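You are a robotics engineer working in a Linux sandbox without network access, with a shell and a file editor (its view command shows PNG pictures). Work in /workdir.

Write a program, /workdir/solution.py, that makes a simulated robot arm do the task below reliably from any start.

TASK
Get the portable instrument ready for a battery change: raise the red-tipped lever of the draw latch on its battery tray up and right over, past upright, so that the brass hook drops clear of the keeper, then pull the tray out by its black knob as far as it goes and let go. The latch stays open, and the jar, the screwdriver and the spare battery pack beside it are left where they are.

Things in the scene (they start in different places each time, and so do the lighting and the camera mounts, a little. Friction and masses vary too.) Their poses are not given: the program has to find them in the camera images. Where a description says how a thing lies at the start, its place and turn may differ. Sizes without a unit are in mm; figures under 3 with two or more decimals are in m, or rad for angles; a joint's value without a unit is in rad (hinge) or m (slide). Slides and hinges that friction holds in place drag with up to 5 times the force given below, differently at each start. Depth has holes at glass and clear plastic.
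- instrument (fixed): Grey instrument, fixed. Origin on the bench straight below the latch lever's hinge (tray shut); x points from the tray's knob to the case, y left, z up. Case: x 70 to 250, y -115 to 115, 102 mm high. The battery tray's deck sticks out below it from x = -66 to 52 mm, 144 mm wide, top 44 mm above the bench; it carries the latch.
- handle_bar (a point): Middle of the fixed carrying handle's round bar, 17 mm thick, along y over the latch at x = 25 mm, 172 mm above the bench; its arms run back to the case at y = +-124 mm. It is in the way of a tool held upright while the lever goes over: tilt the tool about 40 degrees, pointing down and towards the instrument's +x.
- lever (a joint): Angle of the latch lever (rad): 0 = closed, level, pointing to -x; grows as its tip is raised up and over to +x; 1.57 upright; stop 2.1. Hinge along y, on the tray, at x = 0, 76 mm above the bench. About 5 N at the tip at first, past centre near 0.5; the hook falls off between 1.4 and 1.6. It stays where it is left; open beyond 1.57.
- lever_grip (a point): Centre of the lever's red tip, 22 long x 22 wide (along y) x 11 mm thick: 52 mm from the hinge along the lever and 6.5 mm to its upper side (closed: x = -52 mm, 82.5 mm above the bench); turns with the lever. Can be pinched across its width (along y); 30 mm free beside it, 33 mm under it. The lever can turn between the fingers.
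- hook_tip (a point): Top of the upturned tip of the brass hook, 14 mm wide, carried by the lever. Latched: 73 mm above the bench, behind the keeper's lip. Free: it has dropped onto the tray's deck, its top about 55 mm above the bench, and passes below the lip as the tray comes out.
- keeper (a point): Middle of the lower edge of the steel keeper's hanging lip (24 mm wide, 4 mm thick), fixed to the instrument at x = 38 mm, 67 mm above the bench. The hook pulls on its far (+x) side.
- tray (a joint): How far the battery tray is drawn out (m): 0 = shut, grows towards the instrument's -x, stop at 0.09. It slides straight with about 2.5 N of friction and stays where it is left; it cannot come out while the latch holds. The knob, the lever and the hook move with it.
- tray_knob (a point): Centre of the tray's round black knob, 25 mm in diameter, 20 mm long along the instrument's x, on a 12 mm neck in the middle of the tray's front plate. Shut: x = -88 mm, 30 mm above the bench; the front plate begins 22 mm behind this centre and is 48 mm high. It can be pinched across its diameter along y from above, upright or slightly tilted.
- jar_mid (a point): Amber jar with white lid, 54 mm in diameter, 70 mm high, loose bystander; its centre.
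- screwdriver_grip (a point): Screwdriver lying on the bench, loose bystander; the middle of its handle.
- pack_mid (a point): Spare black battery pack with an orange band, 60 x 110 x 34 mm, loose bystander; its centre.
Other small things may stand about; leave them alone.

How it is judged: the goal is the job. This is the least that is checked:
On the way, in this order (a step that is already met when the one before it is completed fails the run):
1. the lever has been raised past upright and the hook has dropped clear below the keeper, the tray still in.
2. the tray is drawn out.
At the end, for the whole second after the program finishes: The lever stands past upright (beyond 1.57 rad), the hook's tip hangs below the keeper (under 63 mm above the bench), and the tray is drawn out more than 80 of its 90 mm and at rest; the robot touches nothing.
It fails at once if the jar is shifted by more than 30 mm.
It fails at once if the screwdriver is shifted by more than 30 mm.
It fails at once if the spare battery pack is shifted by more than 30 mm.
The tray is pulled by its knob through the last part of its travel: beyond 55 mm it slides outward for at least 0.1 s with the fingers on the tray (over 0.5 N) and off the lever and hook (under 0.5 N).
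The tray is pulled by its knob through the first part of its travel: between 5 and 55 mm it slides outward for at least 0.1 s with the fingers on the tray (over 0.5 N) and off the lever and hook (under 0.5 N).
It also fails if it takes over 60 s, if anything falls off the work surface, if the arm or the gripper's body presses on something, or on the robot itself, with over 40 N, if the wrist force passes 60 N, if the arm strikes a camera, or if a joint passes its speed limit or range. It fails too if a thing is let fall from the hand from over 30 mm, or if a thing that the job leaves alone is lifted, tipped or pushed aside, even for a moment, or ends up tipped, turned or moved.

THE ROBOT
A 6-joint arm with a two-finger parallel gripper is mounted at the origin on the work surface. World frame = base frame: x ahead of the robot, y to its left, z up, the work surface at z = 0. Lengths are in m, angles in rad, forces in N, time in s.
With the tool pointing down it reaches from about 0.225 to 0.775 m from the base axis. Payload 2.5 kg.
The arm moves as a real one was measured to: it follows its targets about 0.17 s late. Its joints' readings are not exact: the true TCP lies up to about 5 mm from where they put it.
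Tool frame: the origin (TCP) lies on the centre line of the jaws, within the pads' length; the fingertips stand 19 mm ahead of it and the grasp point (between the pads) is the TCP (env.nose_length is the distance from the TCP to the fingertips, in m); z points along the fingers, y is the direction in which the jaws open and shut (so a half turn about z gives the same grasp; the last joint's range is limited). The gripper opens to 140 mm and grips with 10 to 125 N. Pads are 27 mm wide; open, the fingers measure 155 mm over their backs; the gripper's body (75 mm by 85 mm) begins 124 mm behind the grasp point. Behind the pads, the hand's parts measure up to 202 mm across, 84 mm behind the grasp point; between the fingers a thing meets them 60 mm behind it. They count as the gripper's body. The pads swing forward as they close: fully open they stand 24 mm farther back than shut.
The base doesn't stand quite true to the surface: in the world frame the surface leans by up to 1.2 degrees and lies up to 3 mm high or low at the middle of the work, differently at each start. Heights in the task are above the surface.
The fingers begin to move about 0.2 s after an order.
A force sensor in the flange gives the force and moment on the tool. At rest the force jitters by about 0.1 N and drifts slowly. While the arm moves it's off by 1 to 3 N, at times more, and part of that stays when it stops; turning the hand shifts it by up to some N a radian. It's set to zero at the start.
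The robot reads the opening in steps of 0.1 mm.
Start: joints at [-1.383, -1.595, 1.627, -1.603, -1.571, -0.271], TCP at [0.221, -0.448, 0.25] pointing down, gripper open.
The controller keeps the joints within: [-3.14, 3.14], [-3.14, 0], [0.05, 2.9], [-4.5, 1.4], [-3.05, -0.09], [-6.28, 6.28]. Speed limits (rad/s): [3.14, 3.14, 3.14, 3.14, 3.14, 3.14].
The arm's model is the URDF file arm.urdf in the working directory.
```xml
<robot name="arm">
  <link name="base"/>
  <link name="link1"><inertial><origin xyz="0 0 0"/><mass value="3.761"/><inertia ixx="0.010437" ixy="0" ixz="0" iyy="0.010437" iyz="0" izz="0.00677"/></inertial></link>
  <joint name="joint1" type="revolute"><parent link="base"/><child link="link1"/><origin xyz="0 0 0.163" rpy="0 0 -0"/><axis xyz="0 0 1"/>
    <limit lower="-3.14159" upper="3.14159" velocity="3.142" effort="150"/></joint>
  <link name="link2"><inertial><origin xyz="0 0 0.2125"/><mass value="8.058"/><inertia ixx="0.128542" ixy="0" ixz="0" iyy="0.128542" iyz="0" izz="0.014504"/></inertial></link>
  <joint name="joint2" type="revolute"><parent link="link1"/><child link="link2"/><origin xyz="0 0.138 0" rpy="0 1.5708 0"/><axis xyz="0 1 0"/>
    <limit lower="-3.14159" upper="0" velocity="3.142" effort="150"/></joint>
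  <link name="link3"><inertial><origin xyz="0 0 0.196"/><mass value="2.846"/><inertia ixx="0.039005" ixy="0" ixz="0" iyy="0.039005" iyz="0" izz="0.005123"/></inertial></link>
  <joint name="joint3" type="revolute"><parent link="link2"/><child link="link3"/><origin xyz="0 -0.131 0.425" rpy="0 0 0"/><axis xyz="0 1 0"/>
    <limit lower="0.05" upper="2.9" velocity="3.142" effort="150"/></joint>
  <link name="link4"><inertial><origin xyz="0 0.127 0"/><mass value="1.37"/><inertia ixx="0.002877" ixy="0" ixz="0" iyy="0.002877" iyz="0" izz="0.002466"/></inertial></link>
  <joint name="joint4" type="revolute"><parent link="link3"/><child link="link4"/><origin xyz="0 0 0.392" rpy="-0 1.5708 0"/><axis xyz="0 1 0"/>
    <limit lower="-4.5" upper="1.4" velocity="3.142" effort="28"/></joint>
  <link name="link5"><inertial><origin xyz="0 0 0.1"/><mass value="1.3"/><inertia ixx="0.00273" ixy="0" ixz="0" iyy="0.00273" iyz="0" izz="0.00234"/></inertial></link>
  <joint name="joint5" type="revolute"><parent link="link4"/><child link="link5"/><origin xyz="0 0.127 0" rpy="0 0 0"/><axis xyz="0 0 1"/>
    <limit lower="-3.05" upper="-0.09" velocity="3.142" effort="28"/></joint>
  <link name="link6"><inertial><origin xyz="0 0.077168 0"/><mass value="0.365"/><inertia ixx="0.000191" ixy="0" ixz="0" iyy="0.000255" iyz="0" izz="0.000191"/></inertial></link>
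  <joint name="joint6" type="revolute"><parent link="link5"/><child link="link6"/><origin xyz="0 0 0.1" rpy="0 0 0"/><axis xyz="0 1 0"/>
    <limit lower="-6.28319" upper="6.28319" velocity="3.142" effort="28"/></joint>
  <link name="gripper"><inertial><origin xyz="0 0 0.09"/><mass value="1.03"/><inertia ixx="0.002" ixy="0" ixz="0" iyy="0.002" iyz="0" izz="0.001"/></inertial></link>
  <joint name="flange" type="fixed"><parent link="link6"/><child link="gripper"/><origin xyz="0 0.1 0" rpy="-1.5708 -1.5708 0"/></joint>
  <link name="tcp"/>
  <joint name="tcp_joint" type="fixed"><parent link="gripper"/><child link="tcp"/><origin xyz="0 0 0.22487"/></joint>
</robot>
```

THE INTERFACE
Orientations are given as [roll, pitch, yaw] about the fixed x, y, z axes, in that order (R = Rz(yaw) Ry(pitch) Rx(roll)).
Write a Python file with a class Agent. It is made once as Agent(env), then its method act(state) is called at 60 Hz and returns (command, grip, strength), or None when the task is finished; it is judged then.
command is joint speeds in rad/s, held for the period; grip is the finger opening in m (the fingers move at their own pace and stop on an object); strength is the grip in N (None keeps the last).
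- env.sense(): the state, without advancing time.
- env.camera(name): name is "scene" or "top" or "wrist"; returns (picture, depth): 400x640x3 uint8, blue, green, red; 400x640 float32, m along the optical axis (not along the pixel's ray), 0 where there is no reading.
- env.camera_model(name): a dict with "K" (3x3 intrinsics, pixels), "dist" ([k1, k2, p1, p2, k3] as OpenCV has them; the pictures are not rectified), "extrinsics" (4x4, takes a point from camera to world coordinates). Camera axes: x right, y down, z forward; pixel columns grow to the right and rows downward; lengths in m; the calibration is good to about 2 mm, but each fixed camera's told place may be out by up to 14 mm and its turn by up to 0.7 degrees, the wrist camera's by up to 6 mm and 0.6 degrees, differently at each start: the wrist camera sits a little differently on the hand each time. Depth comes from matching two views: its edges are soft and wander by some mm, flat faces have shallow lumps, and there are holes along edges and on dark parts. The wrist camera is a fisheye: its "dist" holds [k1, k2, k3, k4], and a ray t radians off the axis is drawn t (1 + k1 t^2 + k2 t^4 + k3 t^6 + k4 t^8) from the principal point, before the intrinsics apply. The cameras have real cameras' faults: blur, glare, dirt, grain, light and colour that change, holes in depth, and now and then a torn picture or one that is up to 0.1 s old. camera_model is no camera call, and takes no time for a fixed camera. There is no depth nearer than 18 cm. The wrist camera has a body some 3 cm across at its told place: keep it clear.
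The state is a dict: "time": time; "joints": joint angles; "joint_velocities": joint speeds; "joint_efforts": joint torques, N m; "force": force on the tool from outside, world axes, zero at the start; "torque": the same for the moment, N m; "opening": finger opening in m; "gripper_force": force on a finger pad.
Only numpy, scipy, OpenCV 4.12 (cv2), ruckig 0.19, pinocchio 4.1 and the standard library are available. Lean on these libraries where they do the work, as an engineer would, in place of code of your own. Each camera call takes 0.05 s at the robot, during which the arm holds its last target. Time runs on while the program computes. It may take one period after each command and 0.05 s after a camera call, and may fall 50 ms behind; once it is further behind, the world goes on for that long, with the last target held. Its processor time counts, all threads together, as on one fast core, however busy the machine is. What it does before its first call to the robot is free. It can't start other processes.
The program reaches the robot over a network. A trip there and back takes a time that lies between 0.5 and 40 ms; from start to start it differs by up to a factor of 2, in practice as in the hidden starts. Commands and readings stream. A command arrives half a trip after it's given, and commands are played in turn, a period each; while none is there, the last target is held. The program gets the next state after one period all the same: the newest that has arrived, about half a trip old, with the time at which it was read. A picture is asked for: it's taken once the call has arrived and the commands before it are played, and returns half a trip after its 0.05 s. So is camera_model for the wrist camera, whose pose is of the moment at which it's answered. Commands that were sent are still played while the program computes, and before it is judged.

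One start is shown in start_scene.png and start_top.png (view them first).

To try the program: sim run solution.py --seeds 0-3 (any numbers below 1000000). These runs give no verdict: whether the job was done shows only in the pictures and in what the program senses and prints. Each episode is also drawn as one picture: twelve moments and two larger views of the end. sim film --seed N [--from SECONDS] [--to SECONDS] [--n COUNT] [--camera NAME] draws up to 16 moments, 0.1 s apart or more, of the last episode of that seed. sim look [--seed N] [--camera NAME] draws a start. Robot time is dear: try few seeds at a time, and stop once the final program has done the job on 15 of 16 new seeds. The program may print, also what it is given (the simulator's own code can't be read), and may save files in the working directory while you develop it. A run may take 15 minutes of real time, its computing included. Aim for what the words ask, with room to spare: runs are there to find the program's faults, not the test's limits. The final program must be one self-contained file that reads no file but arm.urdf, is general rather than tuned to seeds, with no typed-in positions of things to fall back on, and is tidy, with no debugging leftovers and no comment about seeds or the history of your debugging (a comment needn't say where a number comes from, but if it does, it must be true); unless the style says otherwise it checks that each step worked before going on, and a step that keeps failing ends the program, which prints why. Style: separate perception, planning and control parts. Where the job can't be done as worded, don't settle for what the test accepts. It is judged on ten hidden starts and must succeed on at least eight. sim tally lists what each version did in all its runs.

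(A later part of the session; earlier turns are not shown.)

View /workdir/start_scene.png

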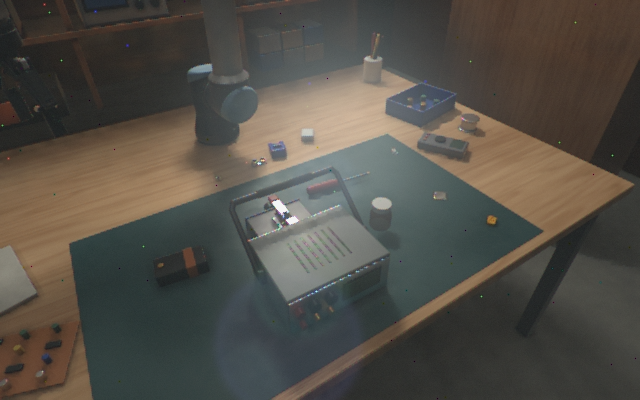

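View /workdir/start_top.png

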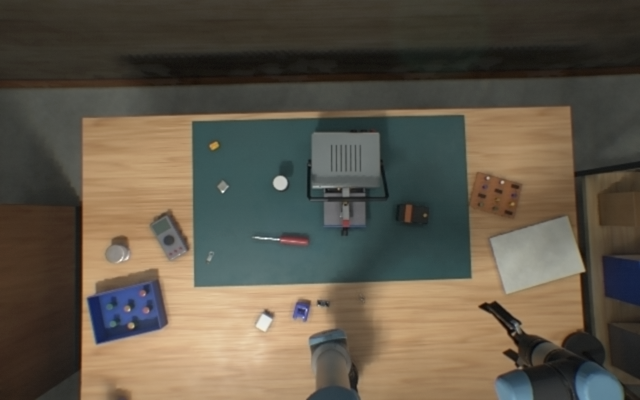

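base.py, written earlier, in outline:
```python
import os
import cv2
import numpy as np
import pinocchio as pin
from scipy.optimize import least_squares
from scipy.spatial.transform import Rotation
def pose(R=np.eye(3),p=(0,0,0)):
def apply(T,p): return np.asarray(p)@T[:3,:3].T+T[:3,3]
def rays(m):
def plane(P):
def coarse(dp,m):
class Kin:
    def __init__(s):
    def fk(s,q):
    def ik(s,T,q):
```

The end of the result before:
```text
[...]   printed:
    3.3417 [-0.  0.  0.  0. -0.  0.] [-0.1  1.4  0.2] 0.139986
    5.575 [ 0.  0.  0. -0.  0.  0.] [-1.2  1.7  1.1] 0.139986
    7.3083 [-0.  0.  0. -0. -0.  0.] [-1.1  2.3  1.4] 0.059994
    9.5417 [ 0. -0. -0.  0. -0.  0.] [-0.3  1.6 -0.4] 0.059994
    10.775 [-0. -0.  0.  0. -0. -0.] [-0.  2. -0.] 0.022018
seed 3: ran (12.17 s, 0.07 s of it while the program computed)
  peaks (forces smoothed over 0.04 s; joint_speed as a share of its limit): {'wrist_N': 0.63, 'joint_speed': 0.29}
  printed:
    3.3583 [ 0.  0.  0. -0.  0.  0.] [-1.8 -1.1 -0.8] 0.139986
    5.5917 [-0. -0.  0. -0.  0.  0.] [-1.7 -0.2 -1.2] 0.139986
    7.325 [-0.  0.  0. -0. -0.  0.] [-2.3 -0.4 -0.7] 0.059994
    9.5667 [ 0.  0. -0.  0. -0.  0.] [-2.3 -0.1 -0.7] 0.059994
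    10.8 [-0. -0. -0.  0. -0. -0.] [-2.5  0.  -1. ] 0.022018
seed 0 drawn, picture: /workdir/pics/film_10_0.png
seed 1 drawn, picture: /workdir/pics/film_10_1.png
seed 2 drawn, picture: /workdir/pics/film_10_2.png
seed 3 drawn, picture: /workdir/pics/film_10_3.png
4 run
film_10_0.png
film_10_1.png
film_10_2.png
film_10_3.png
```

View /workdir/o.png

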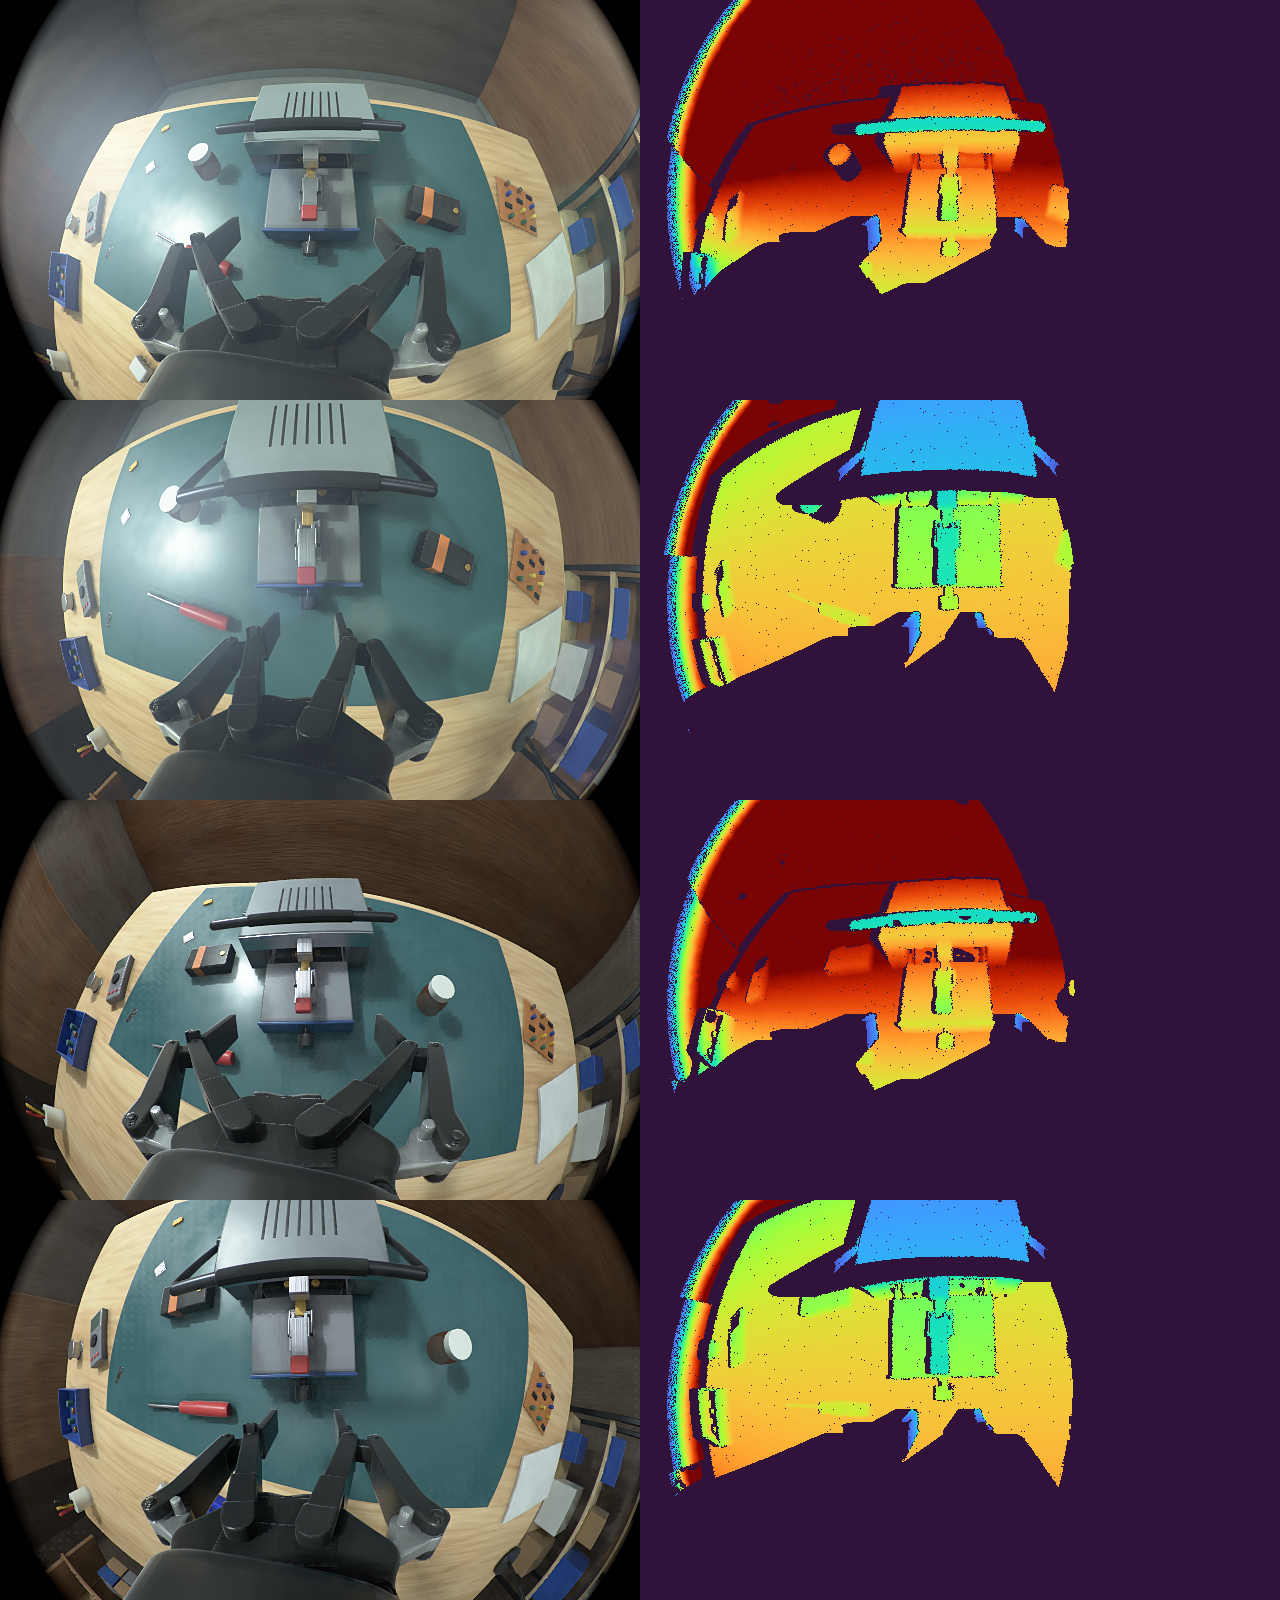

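```bash
cd /workdir; cat > v3.py <<'E'
from base import *
import pickle,glob
np.set_printoptions(precision=1,suppress=True)
k=Kin();r=[];fr=[]
def plot(a,b,col,ar,br,s):
    im=np.full((int((br[1]-br[0])*s),int((ar[1]-ar[0])*s),3),255,'uint8')
    for g in range(-300,300,20):
        c=(150,150,255) if g==0 else (230,230,230)
        cv2.line(im,(int((g-ar[0])*s),0),(int((g-ar[0])*s),2000),c);cv2.line(im,(0,int((br[1]-g)*s)),(2000,int((br[1]-g)*s)),c)
    for x,y,c in zip((a-ar[0])*s,(br[1]-b)*s,col): cv2.circle(im,(int(x),int(y)),1,[int(v*.8) for v in c],-1)
    return im
for n,f in enumerate(sorted(glob.glob('data/w_*'))):
    I,top,V=pickle.load(open(f,'rb'));print(f);row=[]
    for i,((im,dp),m,st) in enumerate(V):
        W=apply(m['extrinsics'],rays(m)*dp[...,None]);P=apply(np.linalg.inv(I),W)*1e3;T=apply(np.linalg.inv(k.fk(st['joints'])),W)*1e3
        b,g,rr=im.astype(float).transpose(2,0,1)
        red=(dp>0)&(rr>1.4*g)&(rr>1.3*b)&(np.linalg.norm(P-[-52,0,85],axis=-1)<40)&(P[...,2]>70)
        ben=(dp>0)&(abs(P[...,2])<15)&(abs(P[...,0]+30)<120)&(abs(P[...,1])<180)
        if i: print(i,red.sum(),P[red].mean(0),plane(P[ben]/1e3)*1e3)
        if n==0 and i in(2,4):
            o=(dp>0)&(abs(P[...,1])<100)&(abs(P[...,0])<300);o2=(dp>0)&(P[...,2]>15)&(abs(P[...,0])<300)
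            r.append(np.vstack([plot(P[o][:,0],P[o][:,2],im[o],(-130,270),(-15,195),2.2),plot(P[o2][:,0],P[o2][:,1],im[o2],(-130,270),(-150,150),2.2)]))
        if i in(2,3):
            o=(dp>0)&(abs(T[...,0])<30)&(abs(T[...,1])<90)&(T[...,2]<35)
            row+=[plot(T[o][:,1],T[o][:,0],im[o],(-90,90),(-35,35),3.5),plot(T[o][:,2],T[o][:,0],im[o],(-40,30),(-35,35),3.5)]
    fr.append(np.hstack(row))
cv2.imwrite('o.png',np.hstack(r));cv2.imwrite('o2.png',np.vstack(fr))
E
python3 v3.py
```

View /workdir/o.png

View /workdir/o2.png

```text
data/w_544459.pkl
1 126 [-58.5  -1.   85.6] [10.9  2.3 -0.2]
2 226 [-59.6  -1.1  83.7] [ 9.7 -5.6 -2. ]
3 240 [-58.7  -0.6  84. ] [11.2 -5.2 -2.1]
4 284 [-58.7   0.6  86. ] [11.9  3.1 -0. ]
5 280 [-59.1   0.3  86.3] [11.9  3.   0.1]
data/w_551225.pkl
1 127 [-46.2   8.   88.1] [25.  -3.1  3.1]
2 228 [-50.6   6.9  87.2] [ 22.8 -14.7   2.2]
3 284 [-50.1   7.1  86.9] [ 23.5 -14.7   2.2]
4 321 [-46.2   8.4  88.1] [24.5 -1.9  3. ]
5 319 [-46.6   8.7  88.1] [24.7 -2.2  3. ]
data/w_555064.pkl
1 141 [-51.4  -5.4  93.3] [ 2.2 12.4  7.4]
2 230 [-54.   -7.   90.6] [ 1.5 -1.1  5.2]
3 299 [-53.9  -7.5  90.6] [ 1.6 -0.5  5.1]
4 342 [-51.   -6.1  92.8] [ 2.2 13.8  7. ]
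5 333 [-51.7  -5.5  93. ] [ 2.1 13.7  7.1]
data/w_564839.pkl
1 138 [-53.4 -13.4  91.4] [-9.9  0.   4.8]
2 253 [-56.  -14.   89.9] [-13.  -11.2   2.7]
3 242 [-54.7 -12.5  90.1] [-12.5 -10.9   2.8]
4 331 [-53.3 -13.2  91.8] [-10.7   1.5   4.8]
5 335 [-53.7 -13.3  91.6] [-10.7   1.5   4.8]
```

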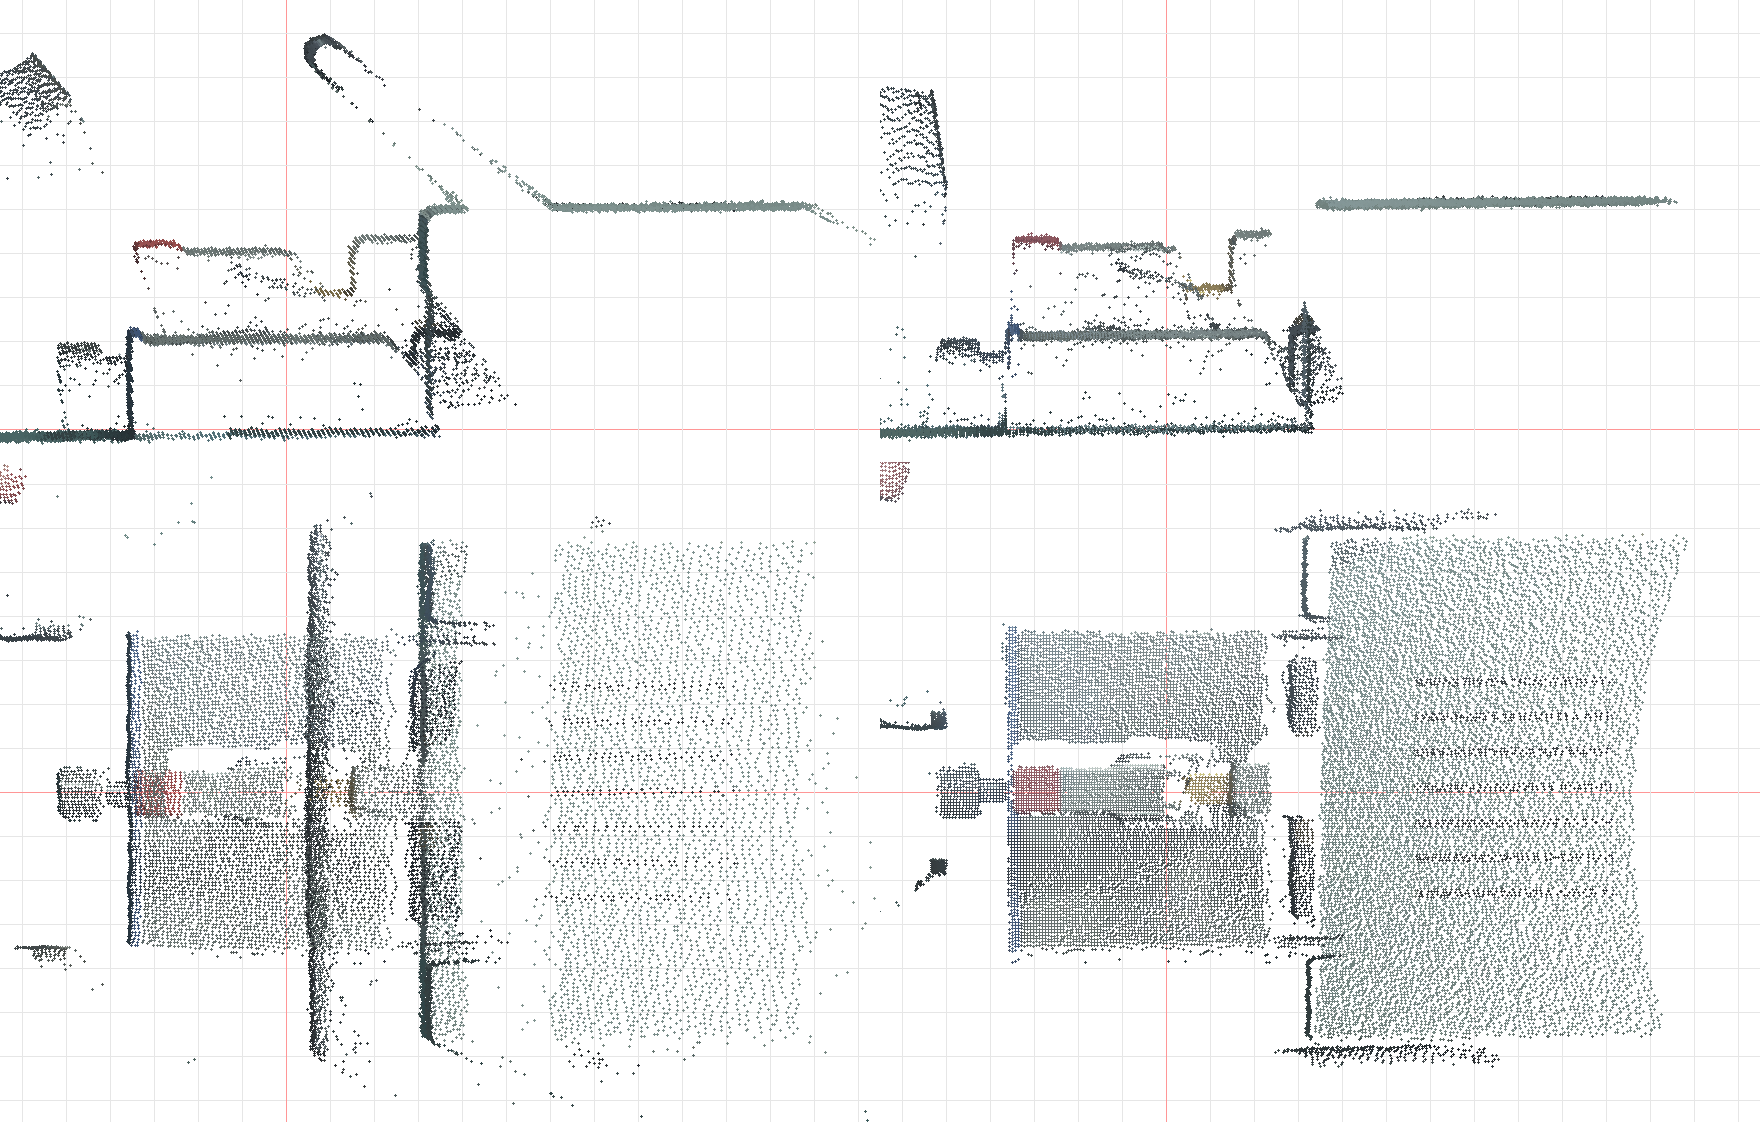

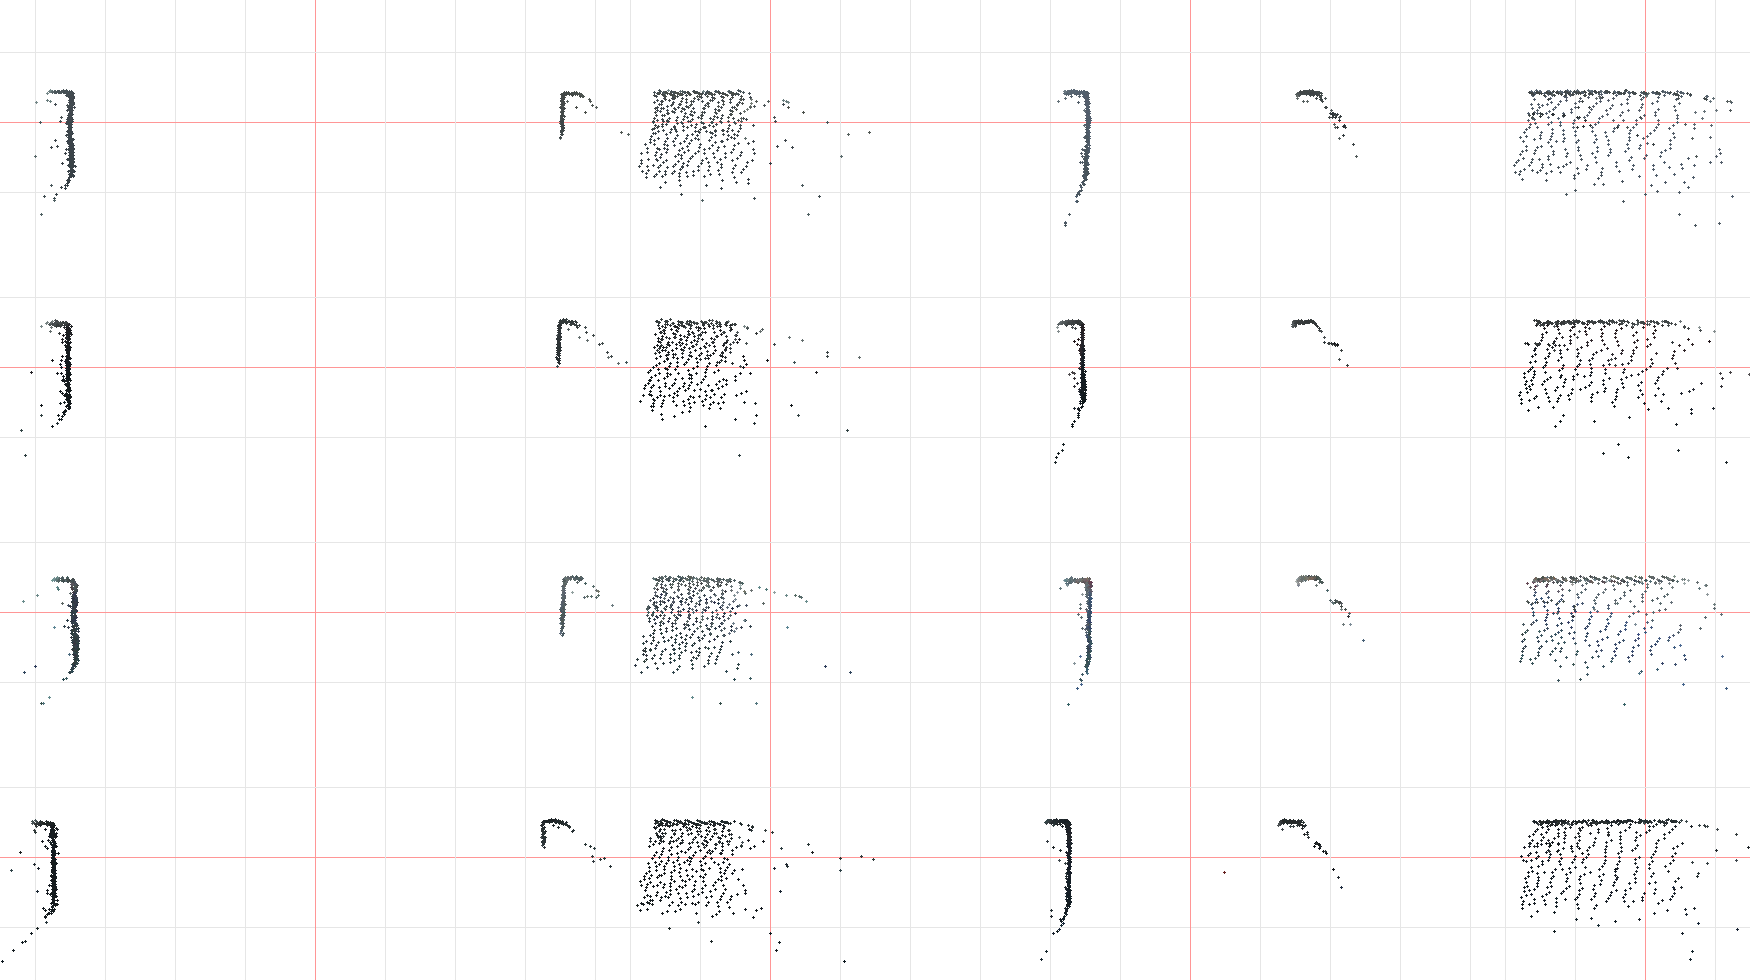

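```bash
cd /workdir; cat > solution.py <<'E'
"""Open the instrument's draw latch, then pull its battery tray out by the knob.

Perception finds the instrument with the top camera and measures it with the
wrist camera, planning turns its frame into tool poses, control follows them
while yielding to contact forces, and Agent runs and checks the steps.
Units: m, rad, N, s. Poses are 4x4 matrices.
"""
import cv2
import numpy as np
import pinocchio as pin
import ruckig
from scipy.optimize import least_squares

DT = 1 / 60

# Dimensions of the instrument, in its own frame.
CASE_FRONT, CASE_BACK, CASE_HALF_WIDTH, CASE_TOP = 0.070, 0.250, 0.115, 0.102
DECK_FRONT, DECK_BACK, DECK_HALF_WIDTH, DECK_TOP = -0.066, 0.052, 0.072, 0.044
BAR_X, BAR_Z, BAR_HALF_LENGTH = 0.025, 0.172, 0.124
HINGE_Z, TIP_ALONG, TIP_ABOVE, TIP_WIDTH = 0.076, 0.052, 0.0065, 0.022
TIP_THICKNESS = 0.011
KNOB_X, KNOB_Z, KNOB_DIAMETER = -0.088, 0.030, 0.025
TRAY_TRAVEL = 0.090

# The gripper.
FULL_OPENING, PAD_HALF_WIDTH = 0.140, 0.0135


class StepFailed(Exception):
    """A step did not work; the message says why."""


def require(condition, reason):
    if not condition:
        raise StepFailed(reason)


def pose(rotation, position):
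    return pin.SE3(np.asarray(rotation, float), np.asarray(position, float)).homogeneous


def planar(x, y, yaw=0.0):
    return pose(pin.rpy.rpyToMatrix(0.0, 0.0, yaw), (x, y, 0))


def transform(matrix, points):
    return points @ matrix[:3, :3].T + matrix[:3, 3]


def in_frame(frame, points):
    return transform(np.linalg.inv(frame), points)


# ---------------------------------------------------------------- perception

def between(values, low, high):
    return (values > low) & (values < high)


def robust_fit(design, values, scale):
    """Linear fit that ignores residuals much larger than scale."""
    fit = np.linalg.lstsq(design, values, rcond=None)[0]
    for loss in ("soft_l1", "cauchy"):
        fit = least_squares(lambda c: design @ c - values, fit, jac=lambda c: design.copy(),
                            loss=loss, f_scale=scale).x
    return fit


def bench_frame(points, noise):
    """A frame on the plane through most of the points, above or below their origin."""
    require(len(points) > 300, "the bench is not visible")
    points = points[::1 + len(points) // 3000]
    a, b, height = robust_fit(np.c_[points[:, :2], np.ones(len(points))], points[:, 2], noise)
    lean = pin.Quaternion.FromTwoVectors(np.array([0.0, 0.0, 1.0]), np.array([-a, -b, 1.0]))
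    return pose(lean.matrix(), (0, 0, height))


def outline(along, across, strip=0.005):
    """Lowest and highest 'across' of a rectangular patch: medians over strips of 'along'."""
    index = np.floor(along / strip)
    strips = [across[index == i] for i in np.unique(index)]
    ends = [np.sort(s)[[1, -2]] for s in strips if len(s) > 20]
    require(len(ends) >= 4, "the tray's deck is not visible")
    return np.median(ends, axis=0)


def model_support(points):
    """How many points (instrument frame) lie on the case's top, the deck or the handle bar."""
    x, y, z = points.T
    case = (between(x, CASE_FRONT, CASE_BACK) & (abs(y) < CASE_HALF_WIDTH)
            & (abs(z - CASE_TOP) < 0.015))
    deck = (between(x, DECK_FRONT, DECK_BACK) & (abs(y) < DECK_HALF_WIDTH)
            & (abs(z - DECK_TOP) < 0.012))
    bar = (abs(x - BAR_X) < 0.015) & (abs(y) < BAR_HALF_LENGTH) & (abs(z - BAR_Z) < 0.020)
    return np.count_nonzero(case | deck | bar)


def find_instrument(cloud):
    """Rough frame of the instrument from the top camera's cloud."""
    cloud = cloud[(cloud[:, 0] > 0) & between(np.hypot(*cloud[:, :2].T), 0.2, 1.05)
                  & between(cloud[:, 2], -0.06, 0.25)]
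    bench = bench_frame(cloud[cloud[:, 2] < 0.06], 0.003)
    points = np.c_[cloud[:, :2], in_frame(bench, cloud)[:, 2]]
    points = points[points[:, 2] > 0.03]

    # The case's top is the largest patch at its height.
    top = points[abs(points[:, 2] - CASE_TOP) < 0.012, :2]
    require(len(top) > 500, "nothing as high as the instrument is in view")
    cell, corner = 0.006, top.min(axis=0) - 0.05
    index = ((top - corner) / cell).astype(int)
    grid = np.zeros(index.max(axis=0) + 9, np.uint8)
    grid[tuple(index.T)] = 1
    grid = cv2.morphologyEx(grid, cv2.MORPH_CLOSE, np.ones((3, 3)))
    grid = cv2.morphologyEx(grid, cv2.MORPH_OPEN, np.ones((5, 5)))
    patches, _ = cv2.findContours(grid, cv2.RETR_EXTERNAL, cv2.CHAIN_APPROX_SIMPLE)
    require(patches, "the instrument's case is not in view")
    hull = cv2.moments(cv2.convexHull(max(patches, key=cv2.contourArea)))
    centre = corner + cell * (np.array([hull["m01"], hull["m10"]]) / hull["m00"] + 0.5)

    near = points[np.linalg.norm(points[:, :2] - centre, axis=1) < 0.25]
    frames = [planar(*centre, yaw) @ planar(-(CASE_FRONT + CASE_BACK) / 2, 0)
              for yaw in np.radians(np.arange(360))]
    support = [model_support(in_frame(frame, near)) for frame in frames]
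    require(max(support) > 0.45 * len(near), "nothing in view has the instrument's shape")
    return frames[np.argmax(support)]


def front_yaw(points, travel):
    """Turn of the tray's and the case's front faces away from the frame's y axis."""
    x, y, z = points.T
    plate = (abs(x - DECK_FRONT + travel) < 0.03) & between(abs(y), 0.025, 0.06) \
        & between(z, 0.008, 0.038)
    case = (abs(x - CASE_FRONT) < 0.03) & between(abs(y), 0.03, 0.10) & between(z, 0.068, 0.094)
    faces = plate | case
    require(min(np.sum(faces & (y > 0)), np.sum(faces & (y < 0))) > 40,
            "the instrument's front is not visible")
    design = np.column_stack([y] + [face for face in (plate, case) if face.any()])
    return -np.arctan(robust_fit(design[faces], x[faces], 0.001)[0])


def measure_tray(points):
    """The tray's travel and sideways offset, from its deck's outline (instrument frame)."""
    deck = points[between(points[:, 2], DECK_TOP - 0.006, DECK_TOP + 0.009)
                  & between(points[:, 0], DECK_FRONT - TRAY_TRAVEL - 0.015, DECK_BACK)]
    x, y, _ = deck.T
    beside_knob = between(abs(y), 0.025, 0.06)
    front = outline(y[beside_knob], x[beside_knob])[0]
    band = between(x, front + 0.01, front + 0.08) & (abs(y) < DECK_HALF_WIDTH + 0.025)
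    right, left = outline(x[band], y[band])
    require(abs(left - right - 2 * DECK_HALF_WIDTH) < 0.015, "the tray's outline looks wrong")
    return DECK_FRONT - front, (left + right) / 2


def level(frame, cloud):
    """The frame, set down on the bench as the wrist camera sees it."""
    points = in_frame(frame, cloud)
    x, y, z = points.T
    bench = between(x, -0.22, 0.07) & (abs(y) < 0.17) & (abs(z) < 0.02)
    return frame @ bench_frame(points[bench], 0.001)


def centre_on_tray(frame, cloud, travel):
    """The frame, shifted so that the tray is seen at its known travel."""
    frame = level(frame, cloud)
    seen, sideways = measure_tray(in_frame(frame, cloud))
    return frame @ planar(travel - seen, sideways)


def refine_instrument(frame, cloud):
    """Exact frame of the instrument, tray shut, from a wrist view of its front."""
    for _ in range(2):
        frame = centre_on_tray(frame, cloud, 0.0)
        frame = frame @ planar(0, 0, front_yaw(in_frame(frame, cloud), 0.0))
    return centre_on_tray(frame, cloud, 0.0)


def measure_lever(points, travel):
    """The lever's angle, from the visible face of its tip (instrument frame)."""
    back, y, up = -(points[:, 0] + travel), points[:, 1], points[:, 2] - HINGE_Z
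    bearing = np.arctan2(up, back)
    tip = (abs(y) < 0.008) & (abs(np.hypot(back, up) - TIP_ALONG) < 0.008) \
        & between(bearing, -0.1, 2.5)
    require(tip.sum() > 15, "the lever's tip is not visible")
    bearing = np.median(bearing[tip])
    # From the front one sees the upper face of a low lever, the lower face of a raised one.
    face = TIP_ABOVE + np.interp(bearing, (0.8, 1.4), (0.5, -0.5)) * TIP_THICKNESS
    return bearing - np.arcsin(face / TIP_ALONG)


def mount_error(points, opening):
    """By how much the wrist camera misplaces the finger pads (tool frame, across the tool)."""
    x, y, z = points.T
    outward = abs(y) - opening / 2
    pads = (abs(x) < 0.025) & between(outward, -0.012, 0.018) & between(z, -0.04, -0.012)
    require(pads.sum() > 40, "the finger pads are not visible")
    edge = np.percentile(x[pads], 90)
    inner = pads & between(x, edge - 0.02, edge - 0.003)
    require(inner.sum() > 15, "the finger pads are not visible")
    sideways = np.median(outward[inner] * np.sign(y[inner]))
    return np.array([edge - PAD_HALF_WIDTH, sideways, 0.0])


class Cameras:
    """Point clouds in world coordinates. The arm must be at rest."""

    def __init__(self, env):
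        self.env = env
        self.rays = {}
        self.wrist_error = np.zeros(3)

    def _rays(self, name, model, shape):
        if name not in self.rays:
            pixels = np.indices(shape, float)[::-1].reshape(2, -1).T.copy()[:, None]
            lens = cv2.fisheye if name == "wrist" else cv2
            flat = lens.undistortPoints(pixels, model["K"], model["dist"])[:, 0]
            self.rays[name] = np.c_[flat, np.ones(len(flat))]
        return self.rays[name]

    def cloud(self, name):
        """The median of three depth pictures, which outvotes a torn or stale one."""
        depth = np.median([self.env.camera(name)[1] for _ in range(3)], axis=0)
        model = self.env.camera_model(name)
        rays, depth = self._rays(name, model, depth.shape), depth.ravel()
        valid = (depth > 0) & (np.hypot(rays[:, 0], rays[:, 1]) < 1.5)
        return transform(model["extrinsics"], rays[valid] * depth[valid, None])

    def calibrate_wrist(self, tool, opening):
        self.wrist_error = mount_error(in_frame(tool, self.cloud("wrist")), opening)

    def wrist_cloud(self, tool):
        return self.cloud("wrist") - tool[:3, :3] @ self.wrist_error


# ------------------------------------------------------------------ planning

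LEVER_GOAL = 1.92           # well past upright, short of the stop
LEVER_OPEN = 1.72           # least measured angle accepted as open
LEVER_TILTS = (0.60, 0.79)  # tool's tilt, lever closed and open: it passes under the handle
KNOB_TILT = 0.06
APPROACH_OPENING = 0.050


def tool_pose(frame, x, z, tilt):
    """Tool in the instrument's mid-plane, jaws along y, tilted from down towards +x."""
    c, s = np.cos(tilt), np.sin(tilt)
    return frame @ pose([[c, 0, s], [0, -1, 0], [s, 0, -c]], (x, 0, z))


def backed_off(tool, distance):
    return tool @ pose(np.eye(3), (0, 0, -distance))


def entry_pose(frame):
    """In front of the instrument and well above its handle."""
    return tool_pose(frame, -0.12, BAR_Z + 0.08, 0.4)


def lever_view(frame):
    return tool_pose(frame, -0.11, 0.145, LEVER_TILTS[0])


def tray_view(frame):
    return tool_pose(frame, -0.195, 0.115, KNOB_TILT)


def lever_grasp(frame, angle):
    """The red tip between the pads, the fingertips short of the hook's links."""
    c, s = np.cos(angle), np.sin(angle)
    tilt = np.interp(angle, (0, LEVER_GOAL), LEVER_TILTS)
    on_tip = tool_pose(frame, TIP_ABOVE * s - TIP_ALONG * c,
                       HINGE_Z + TIP_ALONG * s + TIP_ABOVE * c, tilt)
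    return backed_off(on_tip, 0.003)


def knob_grasp(frame, travel):
    """The knob between the pads, which keep clear of the front plate and the bench."""
    return tool_pose(frame, KNOB_X - 0.001 - travel, KNOB_Z + 0.004, KNOB_TILT)


class Kinematics:
    LIMIT_MARGIN = 0.03

    def __init__(self):
        self.model = pin.buildModelFromUrdf("arm.urdf")
        self.data = self.model.createData()
        self.tcp = self.model.getFrameId("tcp")

    def forward(self, joints):
        pin.framesForwardKinematics(self.model, self.data, joints)
        return self.data.oMf[self.tcp].homogeneous

    def inverse(self, goal, joints):
        """Joints that put the tool at goal, on the same branch as the given ones."""
        for _ in range(100):
            tool = self.forward(joints)
            error = np.r_[goal[:3, 3] - tool[:3, 3], pin.log3(goal[:3, :3] @ tool[:3, :3].T)]
            if np.linalg.norm(error) < 1e-6:
                require(between(joints, self.model.lowerPositionLimit + self.LIMIT_MARGIN,
                                self.model.upperPositionLimit - self.LIMIT_MARGIN).all(),
                        "a pose lies beyond a joint's range")
                return joints
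            jacobian = pin.computeFrameJacobian(self.model, self.data, joints, self.tcp,
                                                pin.LOCAL_WORLD_ALIGNED)
            step = np.linalg.solve(jacobian.T @ jacobian + 1e-6 * np.eye(6), jacobian.T @ error)
            joints = joints + step / max(1, abs(step).max() / 0.2)
        raise StepFailed("a pose is out of reach")


def ramp(start, end, speed, rise=0.35):
    """Jerk-limited values from start to end, one for each period."""
    move = ruckig.InputParameter(1)
    move.current_position, move.target_position = [start], [end]
    move.max_velocity = [speed]
    move.max_acceleration = [2 * speed / rise]
    move.max_jerk = [4 * speed / rise ** 2]
    trajectory = ruckig.Trajectory(1)
    ruckig.Ruckig(1).calculate(move, trajectory)
    for time in np.arange(DT, trajectory.duration + DT, DT):
        yield trajectory.at_time(min(time, trajectory.duration))[0][0]


def straight_path(start, end, speed, turn_speed=0.8):
    shift = end[:3, 3] - start[:3, 3]
    turn = pin.log3(end[:3, :3] @ start[:3, :3].T)
    duration = max(np.linalg.norm(shift) / speed, np.linalg.norm(turn) / turn_speed, 0.05)
    for share in ramp(0, 1, 1 / duration):
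        yield pose(pin.exp3(share * turn) @ start[:3, :3], start[:3, 3] + share * shift)


# ------------------------------------------------------------------- control

class Arm:
    """Motions are generators that yield the joint speeds for one period at a time."""

    SETTLE = 0.4
    FREE_FORCE_LIMIT = 22.0
    HELD_FORCE_LIMIT = 42.0
    YIELD_GAIN = 0.0002     # m/s for each newton beyond the dead band
    YIELD_DEAD_BAND = 2.0
    YIELD_RANGE = 0.008

    def __init__(self):
        self.kinematics = Kinematics()
        self.state = None
        self.target = None
        self.grip, self.strength = FULL_OPENING, 10.0
        self.reading, self.bias = np.zeros(3), np.zeros(3)
        self.give = np.zeros(3)  # how far the tool has yielded from the planned path

    def update(self, state):
        self.state = state
        self.reading = self.reading + 0.4 * (state["force"] - self.reading)
        if self.target is None:
            self.target = np.array(state["joints"])

    @property
    def tool(self):
        return self.kinematics.forward(self.target)

    @property
    def force(self):
        return self.reading - self.bias

    def tare(self):
        self.bias = self.reading

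    def holds(self, width):
        return abs(self.state["opening"] - width) < 0.004

    def _step(self, joints):
        speeds = (joints - self.target) / DT
        require(abs(speeds).max() < 2.5, "a path needs too high a joint speed")
        self.target = joints
        return speeds

    def _step_to(self, tool):
        return self._step(self.kinematics.inverse(tool, self.target))

    def wait(self, seconds):
        for _ in range(round(seconds / DT)):
            yield np.zeros(6)

    def swing_to(self, tool, speed=0.9):
        """Move straight in joint space."""
        start = self.target
        change = self.kinematics.inverse(tool, start) - start
        for share in ramp(0, 1, speed / max(abs(change).max(), 0.05), rise=0.6):
            yield self._step(start + share * change)

    def move_to(self, tool, speed=0.15):
        """Move in a straight line through free space; stop at an unexpected contact."""
        self.tare()
        for waypoint in straight_path(self.tool, tool, speed):
            require(np.linalg.norm(self.force) < self.FREE_FORCE_LIMIT,
                    "the hand ran into something")
            yield self._step_to(waypoint)

    def comply(self, tool, drive=np.zeros(3)):
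        """One step to a planned pose, yielding to forces except along the unit vector drive."""
        force = self.force
        require(np.linalg.norm(force) < self.HELD_FORCE_LIMIT, "the part resists too much")
        force = force - drive * (drive @ force)
        size = np.linalg.norm(force)
        if size > self.YIELD_DEAD_BAND:
            speed = self.YIELD_GAIN * force * (1 - self.YIELD_DEAD_BAND / size)
            self.give = np.clip(self.give + speed * DT, -self.YIELD_RANGE, self.YIELD_RANGE)
        return self._step_to(pose(tool[:3, :3], tool[:3, 3] + self.give))

    def relax(self, tool, seconds):
        for _ in range(round(seconds / DT)):
            yield self.comply(tool)

    def pinch(self, tool, width, strength):
        """Come in along the fingers, close gently, centre on the part, then grip it."""
        self.grip = APPROACH_OPENING
        yield from self.move_to(backed_off(tool, 0.05))
        yield from self.move_to(tool, 0.06)
        yield from self.wait(self.SETTLE)
        self.tare()
        self.give = np.zeros(3)
        self.grip, self.strength = 0.0, 10.0
        yield from self.relax(tool, 1.0)
        self.strength = strength
        yield from self.relax(tool, 0.6)
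        require(self.holds(width), "the fingers closed to %.0f mm, not %.0f mm"
                % (1000 * self.state["opening"], 1000 * width))

    def release(self):
        """Let go, then withdraw along the fingers."""
        self.grip = APPROACH_OPENING
        yield from self.wait(0.8)
        require(self.state["opening"] > APPROACH_OPENING - 0.005, "the fingers did not open")
        yield from self.move_to(backed_off(self.tool, 0.07), 0.1)


# ------------------------------------------------------------------ the task

class Agent:
    ATTEMPTS = 3
    TIME_LIMIT = 58.0
    TRAY_TOLERANCE = 0.005

    def __init__(self, env):
        self.cameras = Cameras(env)
        self.arm = Arm()
        self.frame = None
        self.job = self.run()

    def act(self, state):
        self.arm.update(state)
        try:
            require(state["time"] < self.TIME_LIMIT, "out of time")
            speeds = next(self.job, None)
        except StepFailed as failure:
            print("Stopped:", failure)
            return None
        return None if speeds is None else (speeds, self.arm.grip, self.arm.strength)

    def run(self):
        yield from self.retry("finding the instrument", self.approach)
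        yield from self.retry("measuring the instrument", self.measure)
        yield from self.retry("opening the latch", self.open_latch)
        yield from self.retry("finding the knob", self.find_knob)
        yield from self.retry("pulling the tray", self.pull_tray)
        print("Done: the latch is open and the tray is out.")

    def retry(self, name, step):
        for attempt in range(self.ATTEMPTS):
            try:
                yield from step(attempt)
                return
            except StepFailed as failure:
                print("Attempt %d at %s failed: %s" % (attempt + 1, name, failure))
                yield from self.arm.wait(Arm.SETTLE)
        raise StepFailed(name + " keeps failing")

    def look(self, view, attempt):
        """The wrist camera's cloud, from a little farther back at each attempt."""
        yield from self.arm.move_to(backed_off(view, 0.012 * attempt))
        yield from self.arm.wait(Arm.SETTLE)
        return self.cameras.wrist_cloud(self.arm.tool)

    def handle(self, grasp, width, strength, motion):
        """Pinch a part and move it; let go whether or not that worked."""
        try:
            yield from self.arm.pinch(grasp, width, strength)
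            yield from motion
        except StepFailed:
            yield from self.arm.release()
            raise
        yield from self.arm.release()

    def approach(self, attempt):
        self.frame = find_instrument(self.cameras.cloud("top"))
        yield from self.arm.swing_to(entry_pose(self.frame))

    def measure(self, attempt):
        yield from self.look(lever_view(self.frame), attempt)
        self.cameras.calibrate_wrist(self.arm.tool, self.arm.state["opening"])
        self.frame = refine_instrument(self.frame, self.cameras.wrist_cloud(self.arm.tool))

    def inspect(self, view, attempt):
        """The lever's angle and the tray's travel."""
        cloud = yield from self.look(view(self.frame), attempt)
        points = in_frame(level(self.frame, cloud), cloud)
        travel, _ = measure_tray(points)
        angle = measure_lever(points, travel)
        print("%4.1f s: lever at %.2f rad, tray out %.0f mm"
              % (self.arm.state["time"], angle, 1000 * travel))
        return angle, travel

    def open_latch(self, attempt):
        angle, travel = yield from self.inspect(lever_view, attempt)
        if angle < LEVER_OPEN:
            tray = self.frame @ planar(-travel, 0)
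            yield from self.handle(lever_grasp(tray, angle), TIP_WIDTH, 25.0 + 15 * attempt,
                                   self.turn_lever(tray, angle))
            angle, travel = yield from self.inspect(lever_view, attempt)
        require(angle >= LEVER_OPEN, "the lever is not past upright")

    def turn_lever(self, tray, start):
        for angle in ramp(start, LEVER_GOAL, 0.45, rise=0.8):
            require(self.arm.holds(TIP_WIDTH), "the lever slipped from the fingers")
            bearing = angle + np.arctan2(TIP_ABOVE, TIP_ALONG)
            tangent = tray[:3, :3] @ (np.sin(bearing), 0, np.cos(bearing))
            yield self.arm.comply(lever_grasp(tray, angle), tangent)
        yield from self.arm.relax(lever_grasp(tray, LEVER_GOAL), Arm.SETTLE)

    def find_knob(self, attempt):
        """Measure the tray again with the hand upright, where the arm's errors differ."""
        cloud = yield from self.look(tray_view(self.frame), attempt)
        self.frame = centre_on_tray(self.frame, cloud, 0.0)

    def pull_tray(self, attempt):
        angle, travel = yield from self.inspect(tray_view, attempt)
        if travel < TRAY_TRAVEL - self.TRAY_TOLERANCE:
            yield from self.handle(knob_grasp(self.frame, travel), KNOB_DIAMETER,
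                                   40.0 + 20 * attempt, self.draw_to_stop(travel))
            angle, travel = yield from self.inspect(tray_view, attempt)
        require(travel >= TRAY_TRAVEL - self.TRAY_TOLERANCE, "the tray is not fully out")
        require(angle > np.pi / 2, "the lever has fallen back")

    def draw_to_stop(self, start):
        """Pull most of the way, then creep until the pull rises above the sliding drag."""
        arm, inward = self.arm, self.frame[:3, 0]
        creep_from = max(start, TRAY_TRAVEL - 0.007)
        pulls = []
        for travel in ramp(start, creep_from, 0.03, rise=0.8):
            require(arm.holds(KNOB_DIAMETER), "the knob slipped from the fingers")
            pulls.append(arm.force @ inward)
            require(pulls[-1] < 28.0, "the tray is stuck: the hook may still hold it")
            yield arm.comply(knob_grasp(self.frame, travel), inward)
        drag = np.median(pulls) if pulls else 12.5
        for travel in ramp(creep_from, TRAY_TRAVEL + 0.007, 0.005):
            yield arm.comply(knob_grasp(self.frame, travel), inward)
            if arm.force @ inward > drag + 7.0:
                print("Felt the tray's stop after %.0f mm." % (1000 * travel))
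                break
        yield from arm.relax(knob_grasp(self.frame, travel), 0.6)
E
cat > t2.py <<'E'
from solution import *
import glob,pickle,time
np.set_printoptions(precision=1,suppress=True)
class Env:
    def camera(s,n):return s.v[0]
    def camera_model(s,n):return s.v[1]
e=Env();k=Kinematics()
def sh(F):return F[:3,3]*1e3,round(np.degrees(np.arctan2(F[1,0],F[0,0])),2)
for f in sorted(glob.glob('data/p_*')):
    d=pickle.load(open(f,'rb'));c=Cameras(e);e.v=d['top'];t=time.time();print(*sh(find_instrument(c.cloud('top'))),time.time()-t)
    e.v=d['scene']
    try: print('  scene',*sh(find_instrument(c.cloud('scene'))))
    except StepFailed as x: print(x)
    e.v=d['wrist'];c.calibrate_wrist(k.forward(d['st']['joints']),.14);print(c.wrist_error*1e3)
for f in sorted(glob.glob('data/w_*')):
    I,top,V=pickle.load(open(f,'rb'));c=Cameras(e);e.v=top;F=find_instrument(c.cloud('top'));print(f)
    for i in (0,1,2):
        e.v=V[i];T=k.forward(V[i][2]['joints']);c.calibrate_wrist(T,.14);print(c.wrist_error*1e3)
    for i in (3,2):
        e.v=V[i];T=k.forward(V[i][2]['joints']);G=refine_instrument(F,c.wrist_cloud(T));print(*sh(G))
    for i in (1,2,3,4,5):
        e.v=V[i];T=k.forward(V[i][2]['joints']);cl=c.wrist_cloud(T);P=in_frame(level(G,cl),cl);tr=measure_tray(P)
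        x,y,z=P.T
        print('  ',i,np.array(tr)*1e3,round(measure_lever(P,tr[0]),3),'plate',np.median(x[(abs(x+.066)<.01)&between(z,.01,.035)&between(abs(y),.02,.06)]).round(4),'lever y',y[between(x,-.06,-.042)&between(z,.083,.093)&(abs(y)<.02)].mean().round(4))
E
python3 t2.py
```

```text
[599.8 -66.6   0. ] 3.0 0.13332319259643555
  scene [585.2 -68.5   0. ] 6.0
[-5.1  0.3  0. ]
[568.    3.9   0. ] 15.0 0.08774566650390625
  scene [568.5  13.8   0. ] 16.0
[-0.7 -0.6  0. ]
[661.   4.   0.] 5.0 0.0947713851928711
  scene [663.  -6.   0.] 6.0
[3.4 0.8 0. ]
[ 525.8 -140.     0. ] -19.0 0.09513688087463379
  scene [ 521.4 -145.2    0. ] -19.0
[-4.2  1.2  0. ]
[582.4 103.    0. ] 39.0 0.0906989574432373
  scene [599.3  83.4   0. ] 40.0
[-3.4 -4.6  0. ]
[559.1   7.8   0. ] -16.0 0.08207297325134277
  scene [557.1  -8.3   0. ] -11.0
[ 0.2 -0.4  0. ]
data/w_544459.pkl
[-5.1  0.4  0. ]
[-5.3  0.4  0. ]
[-5.1  0.4  0. ]
Traceback (most recent call last):
  File "/workdir/t2.py", line 20, in <module>
    e.v=V[i];T=k.forward(V[i][2]['joints']);G=refine_instrument(F,c.wrist_cloud(T));print(*sh(G))
                                              ~~~~~~~~~~~~~~~~~^^^^^^^^^^^^^^^^^^^^
  File "/workdir/solution.py", line 173, in refine_instrument
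    frame = frame @ planar(0, 0, front_yaw(in_frame(frame, cloud), 0.0))
                                 ~~~~~~~~~^^^^^^^^^^^^^^^^^^^^^^^^^^^^^
  File "/workdir/solution.py", line 135, in front_yaw
    require(min(np.sum(faces & (y > 0)), np.sum(faces & (y < 0))) > 40,
    ~~~~~~~^^^^^^^^^^^^^^^^^^^^^^^^^^^^^^^^^^^^^^^^^^^^^^^^^^^^^^^^^^^^
  File "/workdir/solution.py", line 35, in require
    raise StepFailed(reason)
solution.StepFailed: the instrument's front is not visible
```

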